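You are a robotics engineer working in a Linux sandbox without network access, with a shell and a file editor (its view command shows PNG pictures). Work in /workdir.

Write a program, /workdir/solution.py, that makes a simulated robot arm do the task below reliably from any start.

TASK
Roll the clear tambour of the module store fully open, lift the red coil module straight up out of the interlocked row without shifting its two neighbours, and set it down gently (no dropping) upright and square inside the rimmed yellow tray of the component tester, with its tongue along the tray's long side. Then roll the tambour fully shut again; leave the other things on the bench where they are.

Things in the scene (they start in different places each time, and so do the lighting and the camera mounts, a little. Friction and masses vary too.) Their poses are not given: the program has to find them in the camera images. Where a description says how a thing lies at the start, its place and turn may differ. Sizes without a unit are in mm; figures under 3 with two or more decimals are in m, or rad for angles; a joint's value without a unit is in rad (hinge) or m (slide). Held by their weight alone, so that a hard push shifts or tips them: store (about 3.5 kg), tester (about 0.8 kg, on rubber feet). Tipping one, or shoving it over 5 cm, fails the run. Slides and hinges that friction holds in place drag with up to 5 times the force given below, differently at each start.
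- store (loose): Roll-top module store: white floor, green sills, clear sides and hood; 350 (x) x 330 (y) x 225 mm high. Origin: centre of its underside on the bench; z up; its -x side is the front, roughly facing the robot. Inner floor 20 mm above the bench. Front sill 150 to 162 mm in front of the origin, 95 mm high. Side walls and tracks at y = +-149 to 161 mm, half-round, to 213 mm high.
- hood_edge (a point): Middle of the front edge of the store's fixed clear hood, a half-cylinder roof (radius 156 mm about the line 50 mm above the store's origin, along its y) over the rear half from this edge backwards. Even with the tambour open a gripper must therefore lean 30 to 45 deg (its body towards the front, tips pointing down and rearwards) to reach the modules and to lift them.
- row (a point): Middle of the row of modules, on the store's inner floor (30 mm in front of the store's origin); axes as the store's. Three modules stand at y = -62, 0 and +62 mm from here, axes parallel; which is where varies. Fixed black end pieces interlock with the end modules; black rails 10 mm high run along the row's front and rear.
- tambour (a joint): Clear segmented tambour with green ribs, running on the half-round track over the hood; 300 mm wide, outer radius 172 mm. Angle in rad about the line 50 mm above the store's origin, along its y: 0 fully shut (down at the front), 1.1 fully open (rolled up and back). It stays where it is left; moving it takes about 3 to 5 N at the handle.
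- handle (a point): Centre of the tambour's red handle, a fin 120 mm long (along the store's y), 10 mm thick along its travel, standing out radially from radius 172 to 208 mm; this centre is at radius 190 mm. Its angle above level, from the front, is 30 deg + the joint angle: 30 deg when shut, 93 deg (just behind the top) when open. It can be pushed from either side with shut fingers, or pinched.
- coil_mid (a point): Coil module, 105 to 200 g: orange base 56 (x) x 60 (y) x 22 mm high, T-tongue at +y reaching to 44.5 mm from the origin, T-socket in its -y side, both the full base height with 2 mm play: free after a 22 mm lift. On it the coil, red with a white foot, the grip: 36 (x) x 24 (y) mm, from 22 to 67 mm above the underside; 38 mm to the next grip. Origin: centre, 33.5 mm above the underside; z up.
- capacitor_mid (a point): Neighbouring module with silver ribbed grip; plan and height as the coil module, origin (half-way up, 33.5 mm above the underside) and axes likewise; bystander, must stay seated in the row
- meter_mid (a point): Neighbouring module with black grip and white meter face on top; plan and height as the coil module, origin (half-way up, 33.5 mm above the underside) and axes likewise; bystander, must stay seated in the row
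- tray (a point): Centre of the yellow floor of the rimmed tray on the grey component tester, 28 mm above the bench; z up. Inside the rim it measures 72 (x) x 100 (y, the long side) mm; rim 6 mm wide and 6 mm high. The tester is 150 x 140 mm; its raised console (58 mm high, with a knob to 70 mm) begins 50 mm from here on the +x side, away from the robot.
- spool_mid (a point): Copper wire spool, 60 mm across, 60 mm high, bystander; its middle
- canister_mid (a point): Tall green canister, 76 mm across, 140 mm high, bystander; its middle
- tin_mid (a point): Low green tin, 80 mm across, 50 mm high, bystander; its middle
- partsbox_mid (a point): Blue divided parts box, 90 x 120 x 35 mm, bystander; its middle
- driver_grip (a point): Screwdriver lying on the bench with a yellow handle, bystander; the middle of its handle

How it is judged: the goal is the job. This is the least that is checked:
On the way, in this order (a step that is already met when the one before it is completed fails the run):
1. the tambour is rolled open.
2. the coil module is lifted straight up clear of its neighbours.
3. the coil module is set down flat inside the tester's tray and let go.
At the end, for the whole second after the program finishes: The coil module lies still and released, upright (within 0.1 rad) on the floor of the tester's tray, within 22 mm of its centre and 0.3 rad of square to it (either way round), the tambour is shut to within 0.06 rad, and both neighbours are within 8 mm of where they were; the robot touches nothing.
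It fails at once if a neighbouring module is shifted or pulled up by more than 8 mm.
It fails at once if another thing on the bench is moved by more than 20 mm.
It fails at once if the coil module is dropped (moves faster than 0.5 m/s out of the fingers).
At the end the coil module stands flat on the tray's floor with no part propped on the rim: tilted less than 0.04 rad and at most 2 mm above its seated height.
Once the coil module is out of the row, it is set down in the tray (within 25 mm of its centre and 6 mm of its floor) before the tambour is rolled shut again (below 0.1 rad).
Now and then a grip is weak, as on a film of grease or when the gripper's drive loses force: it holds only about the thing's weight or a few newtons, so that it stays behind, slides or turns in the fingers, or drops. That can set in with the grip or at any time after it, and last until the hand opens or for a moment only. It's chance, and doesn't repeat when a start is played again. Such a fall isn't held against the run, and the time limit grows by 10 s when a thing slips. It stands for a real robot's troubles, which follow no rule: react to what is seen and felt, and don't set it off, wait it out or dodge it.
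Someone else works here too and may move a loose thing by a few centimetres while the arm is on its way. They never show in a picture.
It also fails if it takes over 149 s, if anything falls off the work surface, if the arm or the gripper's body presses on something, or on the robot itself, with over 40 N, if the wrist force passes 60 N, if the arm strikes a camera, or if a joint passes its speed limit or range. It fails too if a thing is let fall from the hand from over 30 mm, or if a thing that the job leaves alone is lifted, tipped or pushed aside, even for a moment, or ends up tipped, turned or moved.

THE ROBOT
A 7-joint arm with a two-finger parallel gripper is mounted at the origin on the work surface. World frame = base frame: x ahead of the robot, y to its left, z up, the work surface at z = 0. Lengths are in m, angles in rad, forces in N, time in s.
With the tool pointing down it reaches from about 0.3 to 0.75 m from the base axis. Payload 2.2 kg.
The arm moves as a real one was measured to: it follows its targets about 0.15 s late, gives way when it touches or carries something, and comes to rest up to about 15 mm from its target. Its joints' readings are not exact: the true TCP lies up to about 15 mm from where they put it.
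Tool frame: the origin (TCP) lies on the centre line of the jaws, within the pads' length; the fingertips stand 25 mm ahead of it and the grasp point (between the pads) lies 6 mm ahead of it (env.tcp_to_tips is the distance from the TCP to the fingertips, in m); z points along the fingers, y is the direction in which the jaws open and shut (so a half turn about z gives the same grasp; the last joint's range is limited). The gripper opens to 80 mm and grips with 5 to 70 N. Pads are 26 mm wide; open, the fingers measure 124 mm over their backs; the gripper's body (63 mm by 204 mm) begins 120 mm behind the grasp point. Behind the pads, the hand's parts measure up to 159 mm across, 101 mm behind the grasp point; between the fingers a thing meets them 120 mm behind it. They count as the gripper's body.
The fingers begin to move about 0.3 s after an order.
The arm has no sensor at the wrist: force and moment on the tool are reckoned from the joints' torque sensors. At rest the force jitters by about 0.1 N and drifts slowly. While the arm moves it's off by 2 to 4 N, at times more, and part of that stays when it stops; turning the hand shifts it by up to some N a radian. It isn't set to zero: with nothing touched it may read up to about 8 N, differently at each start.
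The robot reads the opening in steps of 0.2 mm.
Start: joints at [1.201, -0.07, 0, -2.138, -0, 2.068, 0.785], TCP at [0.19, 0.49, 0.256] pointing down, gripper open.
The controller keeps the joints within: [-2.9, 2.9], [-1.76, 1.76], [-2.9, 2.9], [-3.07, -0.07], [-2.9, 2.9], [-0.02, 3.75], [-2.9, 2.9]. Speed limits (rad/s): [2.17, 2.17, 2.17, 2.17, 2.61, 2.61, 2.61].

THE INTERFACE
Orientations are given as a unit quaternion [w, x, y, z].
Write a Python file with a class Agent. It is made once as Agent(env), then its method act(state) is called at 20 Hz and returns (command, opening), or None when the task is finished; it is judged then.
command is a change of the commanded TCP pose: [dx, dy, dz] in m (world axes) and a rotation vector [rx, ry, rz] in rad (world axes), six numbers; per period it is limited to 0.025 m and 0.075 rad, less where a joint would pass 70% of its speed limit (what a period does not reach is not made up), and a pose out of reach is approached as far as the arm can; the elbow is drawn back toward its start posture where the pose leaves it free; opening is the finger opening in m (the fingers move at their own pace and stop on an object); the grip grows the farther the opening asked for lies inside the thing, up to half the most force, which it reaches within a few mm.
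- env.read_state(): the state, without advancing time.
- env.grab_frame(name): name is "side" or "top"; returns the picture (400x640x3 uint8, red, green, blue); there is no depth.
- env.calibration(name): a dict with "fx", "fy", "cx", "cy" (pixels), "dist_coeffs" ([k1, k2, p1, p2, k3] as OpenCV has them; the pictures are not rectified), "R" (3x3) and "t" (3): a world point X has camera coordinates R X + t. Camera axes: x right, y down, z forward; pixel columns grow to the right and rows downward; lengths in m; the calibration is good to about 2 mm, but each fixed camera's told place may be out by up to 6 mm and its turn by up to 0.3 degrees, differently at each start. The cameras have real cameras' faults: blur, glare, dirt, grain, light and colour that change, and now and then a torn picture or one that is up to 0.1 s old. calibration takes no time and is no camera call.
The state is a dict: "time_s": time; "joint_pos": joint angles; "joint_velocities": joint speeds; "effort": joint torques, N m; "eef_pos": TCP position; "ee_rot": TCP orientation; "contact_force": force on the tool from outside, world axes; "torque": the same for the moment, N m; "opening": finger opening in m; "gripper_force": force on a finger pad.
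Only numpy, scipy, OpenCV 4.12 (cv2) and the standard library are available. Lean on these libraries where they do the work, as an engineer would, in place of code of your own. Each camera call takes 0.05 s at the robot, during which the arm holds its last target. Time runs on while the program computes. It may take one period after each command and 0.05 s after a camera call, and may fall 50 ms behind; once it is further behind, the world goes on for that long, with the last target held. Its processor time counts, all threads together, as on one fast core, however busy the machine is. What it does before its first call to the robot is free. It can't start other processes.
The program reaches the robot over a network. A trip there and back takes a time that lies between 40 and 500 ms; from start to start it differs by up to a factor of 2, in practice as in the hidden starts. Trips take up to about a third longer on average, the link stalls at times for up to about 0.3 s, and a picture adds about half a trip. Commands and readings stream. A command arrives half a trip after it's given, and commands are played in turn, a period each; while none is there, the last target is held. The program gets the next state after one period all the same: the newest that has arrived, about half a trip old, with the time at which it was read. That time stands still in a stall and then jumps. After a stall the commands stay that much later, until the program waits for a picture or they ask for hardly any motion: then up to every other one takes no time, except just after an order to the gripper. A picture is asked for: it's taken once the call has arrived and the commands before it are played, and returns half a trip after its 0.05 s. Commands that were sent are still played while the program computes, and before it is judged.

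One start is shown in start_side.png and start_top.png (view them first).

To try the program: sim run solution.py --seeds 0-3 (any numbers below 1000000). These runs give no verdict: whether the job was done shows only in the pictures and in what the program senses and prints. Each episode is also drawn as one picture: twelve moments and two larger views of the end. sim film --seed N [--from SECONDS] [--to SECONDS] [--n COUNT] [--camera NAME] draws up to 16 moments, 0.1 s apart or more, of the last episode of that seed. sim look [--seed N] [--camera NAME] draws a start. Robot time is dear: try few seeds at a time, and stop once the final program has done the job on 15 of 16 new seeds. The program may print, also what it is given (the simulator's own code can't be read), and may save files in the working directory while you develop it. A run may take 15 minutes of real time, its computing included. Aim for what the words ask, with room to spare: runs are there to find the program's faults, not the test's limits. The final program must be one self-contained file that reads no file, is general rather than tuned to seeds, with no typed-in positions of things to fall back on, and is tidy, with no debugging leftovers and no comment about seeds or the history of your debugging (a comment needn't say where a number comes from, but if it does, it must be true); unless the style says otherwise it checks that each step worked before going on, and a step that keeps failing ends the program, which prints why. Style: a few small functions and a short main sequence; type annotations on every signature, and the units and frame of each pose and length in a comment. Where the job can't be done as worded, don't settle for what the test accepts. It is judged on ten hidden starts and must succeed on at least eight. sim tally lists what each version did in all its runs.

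View /workdir/start_side.png

View /workdir/start_top.png

```bash
cd /workdir; ls -la; sim --help; sim run --help; sim look --help; sim film --help; nproc; python3 -V; python3 -c "import matplotlib; print('mpl')"
```

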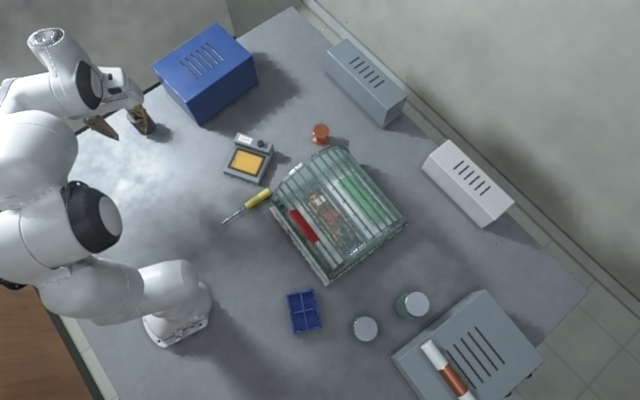

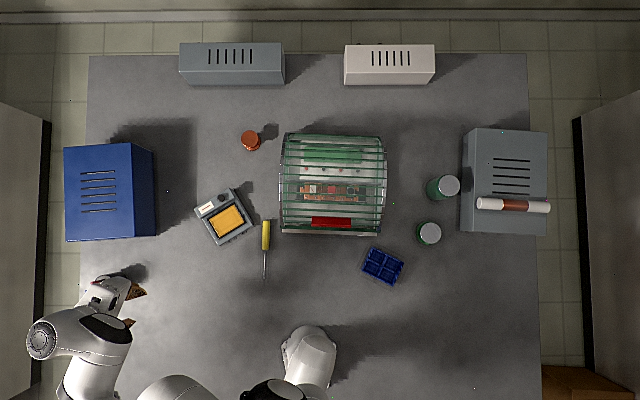

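```text
total 692
drwxr-xr-x  3 agent agent   4096 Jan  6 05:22 .
drwxr-xr-x 23 root  root    4096 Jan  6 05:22 ..
drwxr-xr-x  2 agent agent   4096 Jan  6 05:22 pics
-rw-r--r--  1 agent agent 286635 Jan  1  1970 start_side.png
-rw-r--r--  1 agent agent 405564 Jan  1  1970 start_top.png
usage: sim [-h] {run,look,film,tally} ...

positional arguments:
  {run,look,film,tally}

options:
  -h, --help            show this help message and exit
usage: sim run [-h] [--seeds SEEDS] [--film] program

positional arguments:
  program

options:
  -h, --help     show this help message and exit
  --seeds SEEDS
  --film
usage: sim look [-h] [--seed SEED] [--camera CAMERA]

options:
  -h, --help       show this help message and exit
  --seed SEED
  --camera CAMERA
usage: sim film [-h] [--seed SEED] [--from START] [--to STOP] [--n N]
                [--camera CAMERA]

options:
  -h, --help       show this help message and exit
  --seed SEED
  --from START
  --to STOP
  --n N
  --camera CAMERA
4
Python 3.13.15
Traceback (most recent call last):
  File "<string>", line 1, in <module>
    import matplotlib; print('mpl')
    ^^^^^^^^^^^^^^^^^
ModuleNotFoundError: No module named 'matplotlib'
```

```bash
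cd /workdir; mkdir -p data; cat > probe.py <<'E'
import numpy as np, pickle, time, cv2
class Agent:
    def __init__(s, env):
        s.env=env
        d={'cal':{c:env.calibration(c) for c in ('side','top')},'img':{'side':[],'top':[]},'st':env.read_state()}
        for i in range(3):
            for c in ('side','top'):
                d['img'][c].append(env.grab_frame(c))
                print(c, env.read_state()['time_s'])
        print(d['cal'], d['st'], env.tcp_to_tips, [a for a in dir(env) if not a.startswith('_')])
        pickle.dump(d,open('data/p%d.pkl'%time.time_ns(),'wb'))
    def act(s,state): return None
E
sim run probe.py --seeds 0-1; ls data pics; sim look --seed 2; sim look --seed 2 --camera top; sim tally
```

```text
seed 0: ran (4.92 s)
  peaks (forces smoothed over 0.04 s; joint_speed as a share of its limit): {'wrist_N': 0.04, 'joint_speed': 0.0}
  printed:
    side 0.4
    top 1.025
    side 1.5917
    top 2.2333
    side 2.8333
    top 3.425
    {'side': {'fx': 366.26666666666665, 'fy': 366.26666666666665, 'cx': 319.5, 'cy': 199.5, 'dist_coeffs': array([-0.05,  0.06,  0.  ,  0.  ,  0.  ]), 'R': array([[ 7.31709038e-01, -6.81617047e-01, -2.91780725e-04],
           [-6.45883485e-01, -6.93212508e-01, -3.19829552e-01],
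           [ 2.17799009e-01,  2.34210630e-01, -9.47475051e-01]]), 't': array([-0.40904837,  0.33409555,  1.16655617])}, 'top': {'fx': 386.4222222222222, 'fy': 386.5611111111111, 'cx': 321.1, 'cy': 199.57777777777778, 'dist_coeffs': array([ 8.700e-03, -5.664e-02, -3.500e-04,  8.000e-05,  3.764e-02]), 'R': array([[-0.00734397, -0.99997144,  0.0017842 ],
           [-0.9950084 ,  0.00712993, -0.09953613],
           [ 0.09952056, -0.00250628, -0.99503235]]), 't': array([-0.05191923,  0.52045947,  1.30037186])}} {'time_s': 0.0, 'joint_pos': array([ 1.20099762e+00, -6.81945857e-02,  4.64091969e-06, -2.13860833e+00,
           -4.30163736e-07,  2.06801550e+00,  7.85004453e-01]), 'joint_velocities': array([-3.53270080e-03, -1.92270302e-03, -3.25359943e-03, -9.80985400e-05,
            1.84290706e-03,  4.99484732e-03,  3.53550141e-04]), 'effort': array([  0.69965265, -29.10086024,   0.71434548,  23.21467035,
             0.84716262,   2.17639774,  -0.11550247]), 'eef_pos': array([0.1896293 , 0.48920619, 0.2548222 ]), 'ee_rot': array([ 6.77857164e-04,  8.25053161e-01,  5.65053842e-01, -9.89137501e-04]), 'contact_force': array([ 1.80096865,  1.11110227, -1.71116499]), 'torque': array([ 0.13982507, -0.38100401, -0.10030778]), 'gripper_force': 0.0, 'opening': 0.08051} 0.025 ['MotionError', 'calibration', 'grab_frame', 'read_state', 'tcp_to_tips']
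seed 1: ran (4.33 s)
  peaks (forces smoothed over 0.04 s; joint_speed as a share of its limit): {'wrist_N': 0.04, 'joint_speed': 0.0}
  printed:
    side 0.3417
    top 0.8333
    side 1.3833
    top 1.8833
    side 2.4
    top 2.8667
    {'side': {'fx': 366.26666666666665, 'fy': 366.26666666666665, 'cx': 319.5, 'cy': 199.5, 'dist_coeffs': array([-0.05,  0.06,  0.  ,  0.  ,  0.  ]), 'R': array([[ 0.71137866, -0.70274911, -0.00917029],
           [-0.66939722, -0.67352658, -0.31347934],
           [ 0.21412089,  0.22914108, -0.94955074]]), 't': array([-0.38924226,  0.35272522,  1.17890792])}, 'top': {'fx': 386.4222222222222, 'fy': 386.5611111111111, 'cx': 321.1, 'cy': 199.57777777777778, 'dist_coeffs': array([ 8.700e-03, -5.664e-02, -3.500e-04,  8.000e-05,  3.764e-02]), 'R': array([[-2.00847720e-02, -9.99793183e-01, -3.19256106e-03],
           [-9.93909160e-01,  2.03124398e-02, -1.08314295e-01],
           [ 1.08356742e-01,  9.97647769e-04, -9.94111574e-01]]), 't': array([-0.02998186,  0.51720387,  1.31870889])}} {'time_s': 0.0, 'joint_pos': array([ 1.20100044e+00, -6.81920039e-02,  7.12123261e-07, -2.13861113e+00,
            3.65652683e-07,  2.06802295e+00,  7.84998884e-01]), 'joint_velocities': array([-0.00303428, -0.0006569 ,  0.00324921,  0.00285051,  0.00227075,
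            0.00240768,  0.00133004]), 'effort': array([  0.33075697, -28.31936846,   0.3864295 ,  24.08068298,
             0.60529122,   2.95352039,  -0.12610596]), 'eef_pos': array([0.18962996, 0.48920682, 0.2548202 ]), 'ee_rot': array([ 6.76871486e-04,  8.25052008e-01,  5.65055528e-01, -9.88560777e-04]), 'contact_force': array([-0.48388398, -2.73502039, -0.48646109]), 'torque': array([-0.10422268,  0.02997868, -0.10451716]), 'gripper_force': 0.0, 'opening': 0.08051} 0.025 ['MotionError', 'calibration', 'grab_frame', 'read_state', 'tcp_to_tips']
2 run
data:
p1799212999882423865.pkl
p1799213000143072568.pkl

pics:
picture: /workdir/pics/look_1.png
picture: /workdir/pics/look_2.png
version 1, probe.py: 2 runs, on seeds 0-1; peak wrist force 0 N, highest fall 0 mm, largest shift of a thing to be left alone 0 mm
The program as it stands hasn't run.
```

View /workdir/pics/look_1.png

View /workdir/pics/look_2.png

```bash
cd /workdir; python3 -c "
import cv2,pickle,glob,numpy as np
print(cv2.imread('pics/look_1.png').shape)
rows=[]
for f in sorted(glob.glob('data/p*')):
    d=pickle.load(open(f,'rb'))
    r=[]
    for c,(x,y) in (('top',(190,110)),('side',(210,115))):
        im=d['img'][c][0][y:y+170,x:x+220,::-1]
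        r.append(cv2.resize(im,None,fx=4,fy=4,interpolation=cv2.INTER_CUBIC))
    rows.append(np.hstack(r))
cv2.imwrite('z.png',np.vstack(rows))
"
```

View /workdir/z.png

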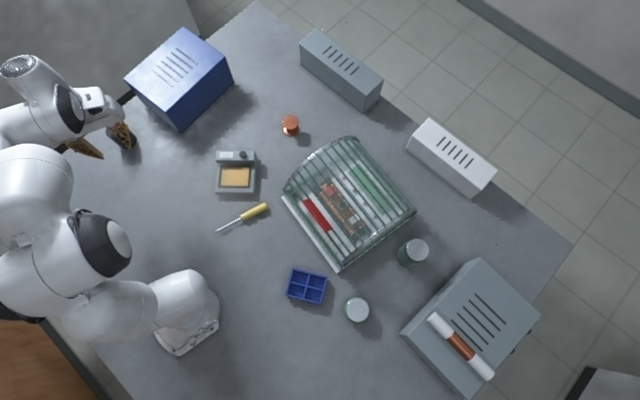

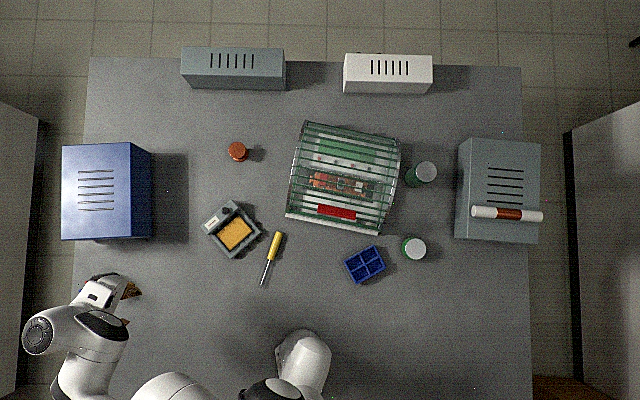

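```text
(400, 640, 3)
```

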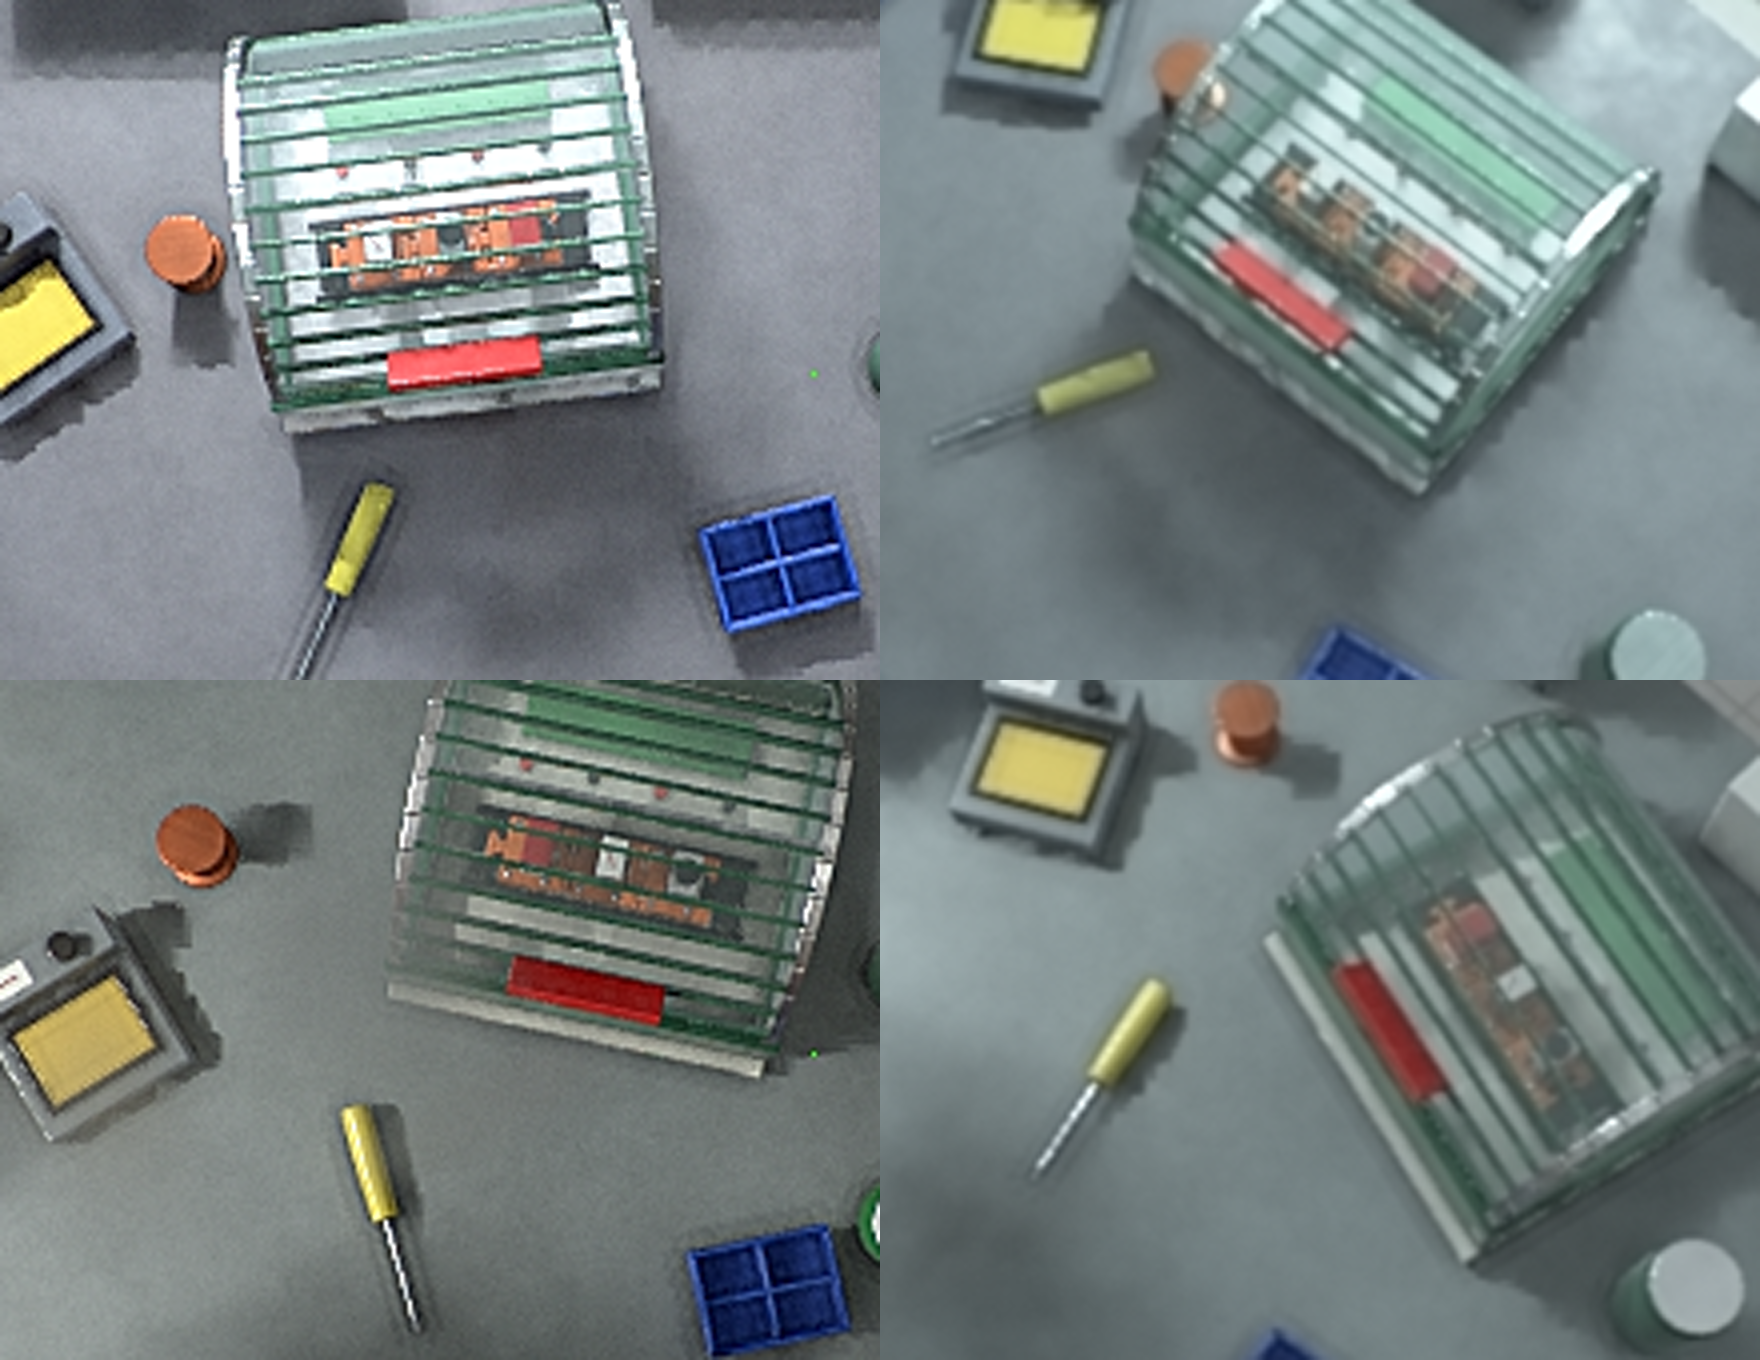

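```bash
cd /workdir; for s in 3 4 5 6 7 8 9 10 11 12 13 14; do sim look --seed $s --camera top; done >/dev/null; python3 -c "
import cv2,numpy as np,pickle,glob
ims=[cv2.imread('pics/look_%d.png'%i) for i in range(3,15)]
cv2.imwrite('z.png',np.vstack([np.hstack(ims[i:i+3]) for i in range(0,12,3)]))
rows=[]
for f in sorted(glob.glob('data/p*')):
    d=pickle.load(open(f,'rb'))
    r=[]
    for c,(x,y) in (('top',(50,240)),('side',(40,60))):
        im=d['img'][c][0][y:y+110,x:x+140,::-1]
        r.append(cv2.resize(im,None,fx=6,fy=6,interpolation=cv2.INTER_CUBIC))
    rows.append(np.hstack(r))
cv2.imwrite('z2.png',np.vstack(rows))
"; sim tally
```

View /workdir/z.png

View /workdir/z2.png

```text
version 1, probe.py: 2 runs, on seeds 0-1; peak wrist force 0 N, highest fall 0 mm, largest shift of a thing to be left alone 0 mm
The program as it stands hasn't run.
```

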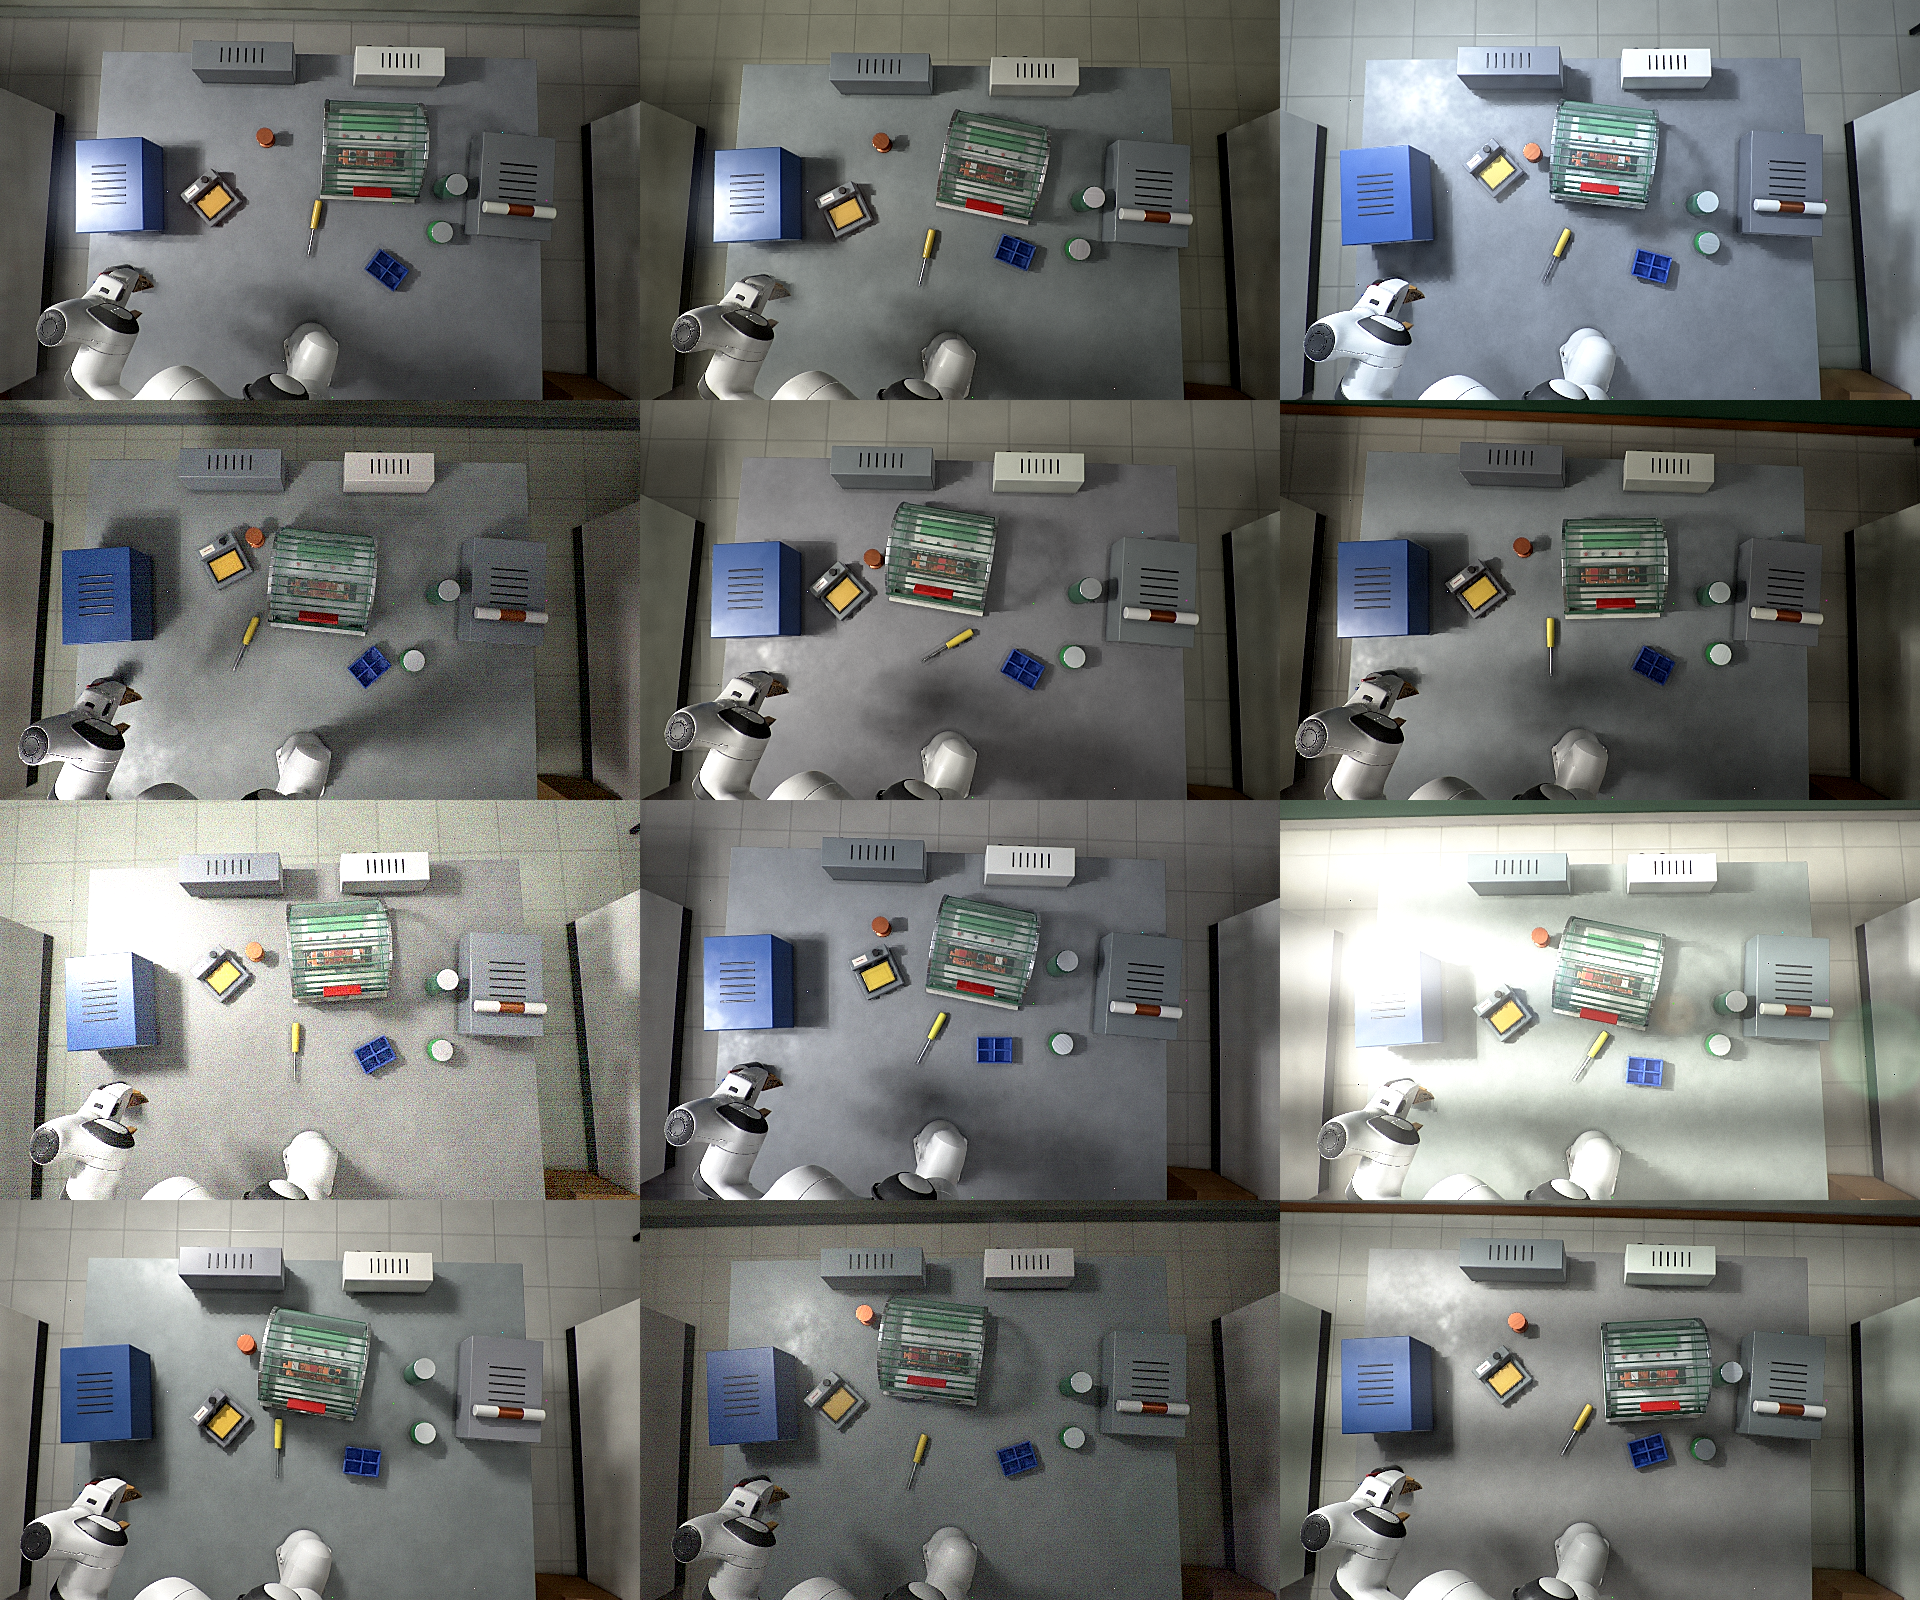

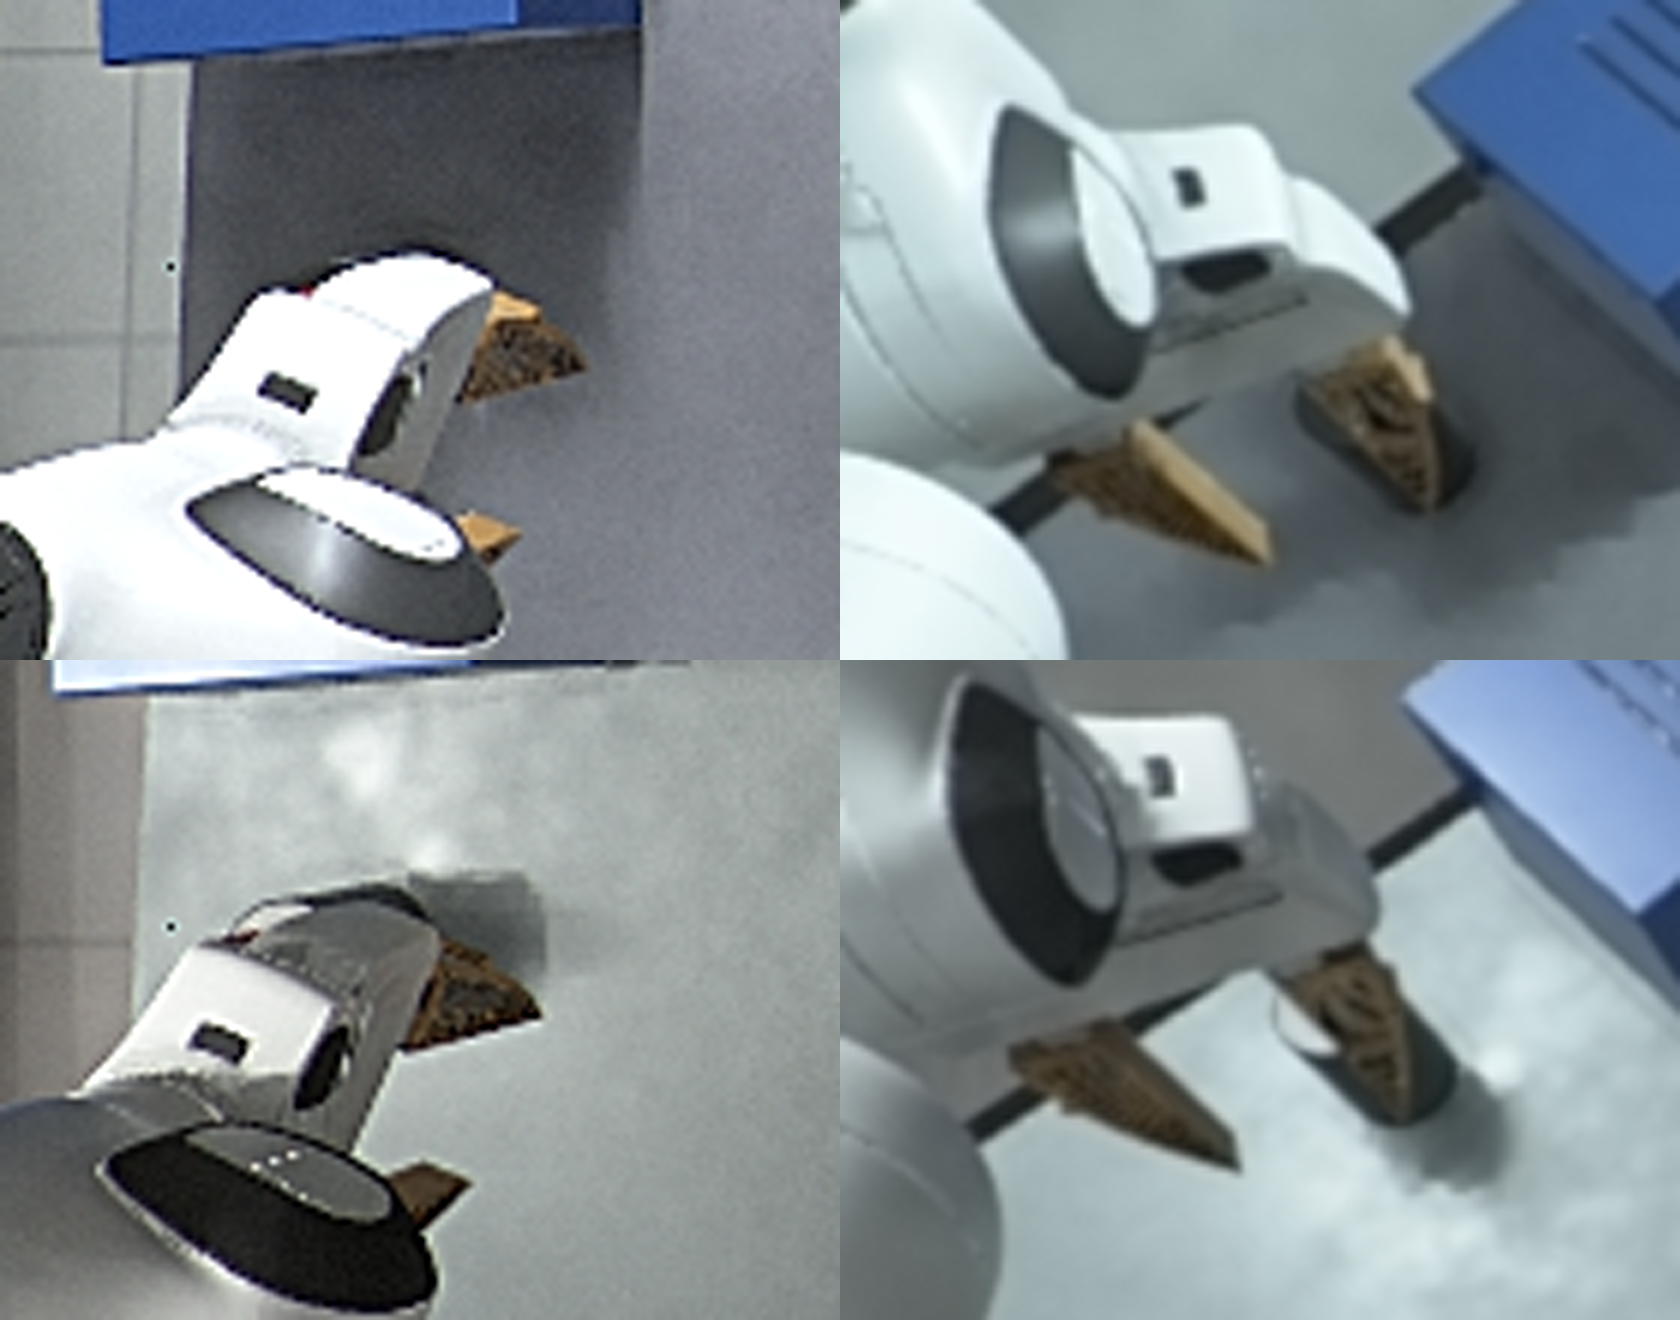

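```bash
cd /workdir; cat > kin.py <<'E'
import numpy as np
from scipy.spatial.transform import Rotation as Rot
DH=[(0,.333,0),(0,0,-np.pi/2),(0,.316,np.pi/2),(.0825,0,np.pi/2),(-.0825,.384,-np.pi/2),(0,0,np.pi/2),(.088,0,np.pi/2)]
def frames(q):
    T=np.eye(4);F=[]
    for (a,d,al),t in zip(DH,q):
        c,s,ca,sa=np.cos(t),np.sin(t),np.cos(al),np.sin(al)
        T=T@np.array([[c,-s,0,a],[s*ca,c*ca,-sa,-d*sa],[s*sa,c*sa,ca,d*ca],[0,0,0,1]]);F.append(T)
    return F
TOOL=np.eye(4);TOOL[:3,:3]=Rot.from_euler('z',-np.pi/4).as_matrix();TOOL[2,3]=.107+.18
def fk(q): return frames(q)[-1]@TOOL
def jac(q):
    F=frames(q);p=(F[-1]@TOOL)[:3,3]
    return np.array([np.r_[np.cross(T[:3,2],p-T[:3,3]),T[:3,2]] for T in F]).T
Q0=np.array([1.201,-.07,0,-2.138,0,2.068,.785])
def ik(p,R,q=Q0):
    q=q.copy()
    for i in range(300):
        T=fk(q);e=np.r_[p-T[:3,3],Rot.from_matrix(R@T[:3,:3].T).as_rotvec()]
        e*=min(1,.1/(np.linalg.norm(e)+1e-9));J=jac(q);P=np.linalg.pinv(J)
        q+=P@e+(np.eye(7)-P@J)@(Q0-q)*.05
    return q
def ori(yaw,lean): return (Rot.from_euler('z',yaw)*Rot.from_euler('y',-lean)*Rot.from_euler('x',np.pi)).as_matrix()
if __name__=='__main__':
    import pickle,glob
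    s=pickle.load(open(sorted(glob.glob('data/p*'))[0],'rb'))['st']
    T=frames(s['joint_pos'])[-1];E=np.eye(4);E[:3,3]=s['eef_pos'];E[:3,:3]=Rot.from_quat(s['ee_rot'],scalar_first=True).as_matrix()
    M=np.linalg.inv(T)@E;print(M.round(4));TOOL[:]=M
    np.set_printoptions(precision=2,suppress=True)
    for p,y,l in [((.37,0,.13),0,45),((.37,0,.13),0,30),((.37,0,.13),0,0),((.5,0,.07),0,40),((.65,-.2,.07),-.2,40),((.7,-.15,.24),0,0),((.7,-.15,.24),0,40),((.48,.3,.08),.6,40),((.45,0,.3),0,50),((.45,0,.25),0,70),((.35,0,.3),0,40)]:
        print(p,y,l,ik(np.array(p),ori(y,np.radians(l))))
E
python3 kin.py
```

```text
[[ 0.7074  0.7068 -0.     -0.    ]
 [-0.7068  0.7074 -0.     -0.    ]
 [ 0.      0.      1.      0.2873]
 [ 0.      0.      0.      1.    ]]
(0.37, 0, 0.13) 0 45 [ 0.59 -0.17 -0.55 -3.32  0.13  3.97  0.67]
(0.37, 0, 0.13) 0 30 [ 0.03 -0.52  0.04 -3.23  0.16  3.23  0.68]
(0.37, 0, 0.13) 0 0 [ 0.44 -0.38 -0.47 -2.78 -0.26  2.42  0.97]
(0.5, 0, 0.07) 0 40 [ 0.41  0.29 -0.45 -2.87 -0.17  3.84  0.98]
(0.65, -0.2, 0.07) -0.2 40 [-0.36  0.51 -0.05 -2.28 -0.42  3.51  1.04]
(0.7, -0.15, 0.24) 0 0 [ 0.08  0.59 -0.4  -1.3   0.23  1.85  0.46]
(0.7, -0.15, 0.24) 0 40 [ 0.2   0.22 -0.38 -2.11  0.91  2.92 -0.2 ]
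(0.48, 0.3, 0.08) 0.6 40 [ 0.68  0.31 -0.19 -2.68 -0.2   3.69  0.92]
(0.45, 0, 0.3) 0 50 [ 0.   -0.79  0.   -3.1   0.02  3.18  0.77]
(0.45, 0, 0.25) 0 70 [ 0.6  -0.03 -0.6  -3.19  0.01  4.38  0.77]
(0.35, 0, 0.3) 0 40 [ 0.09 -1.39 -0.16 -3.18 -0.27  2.49  0.95]
```

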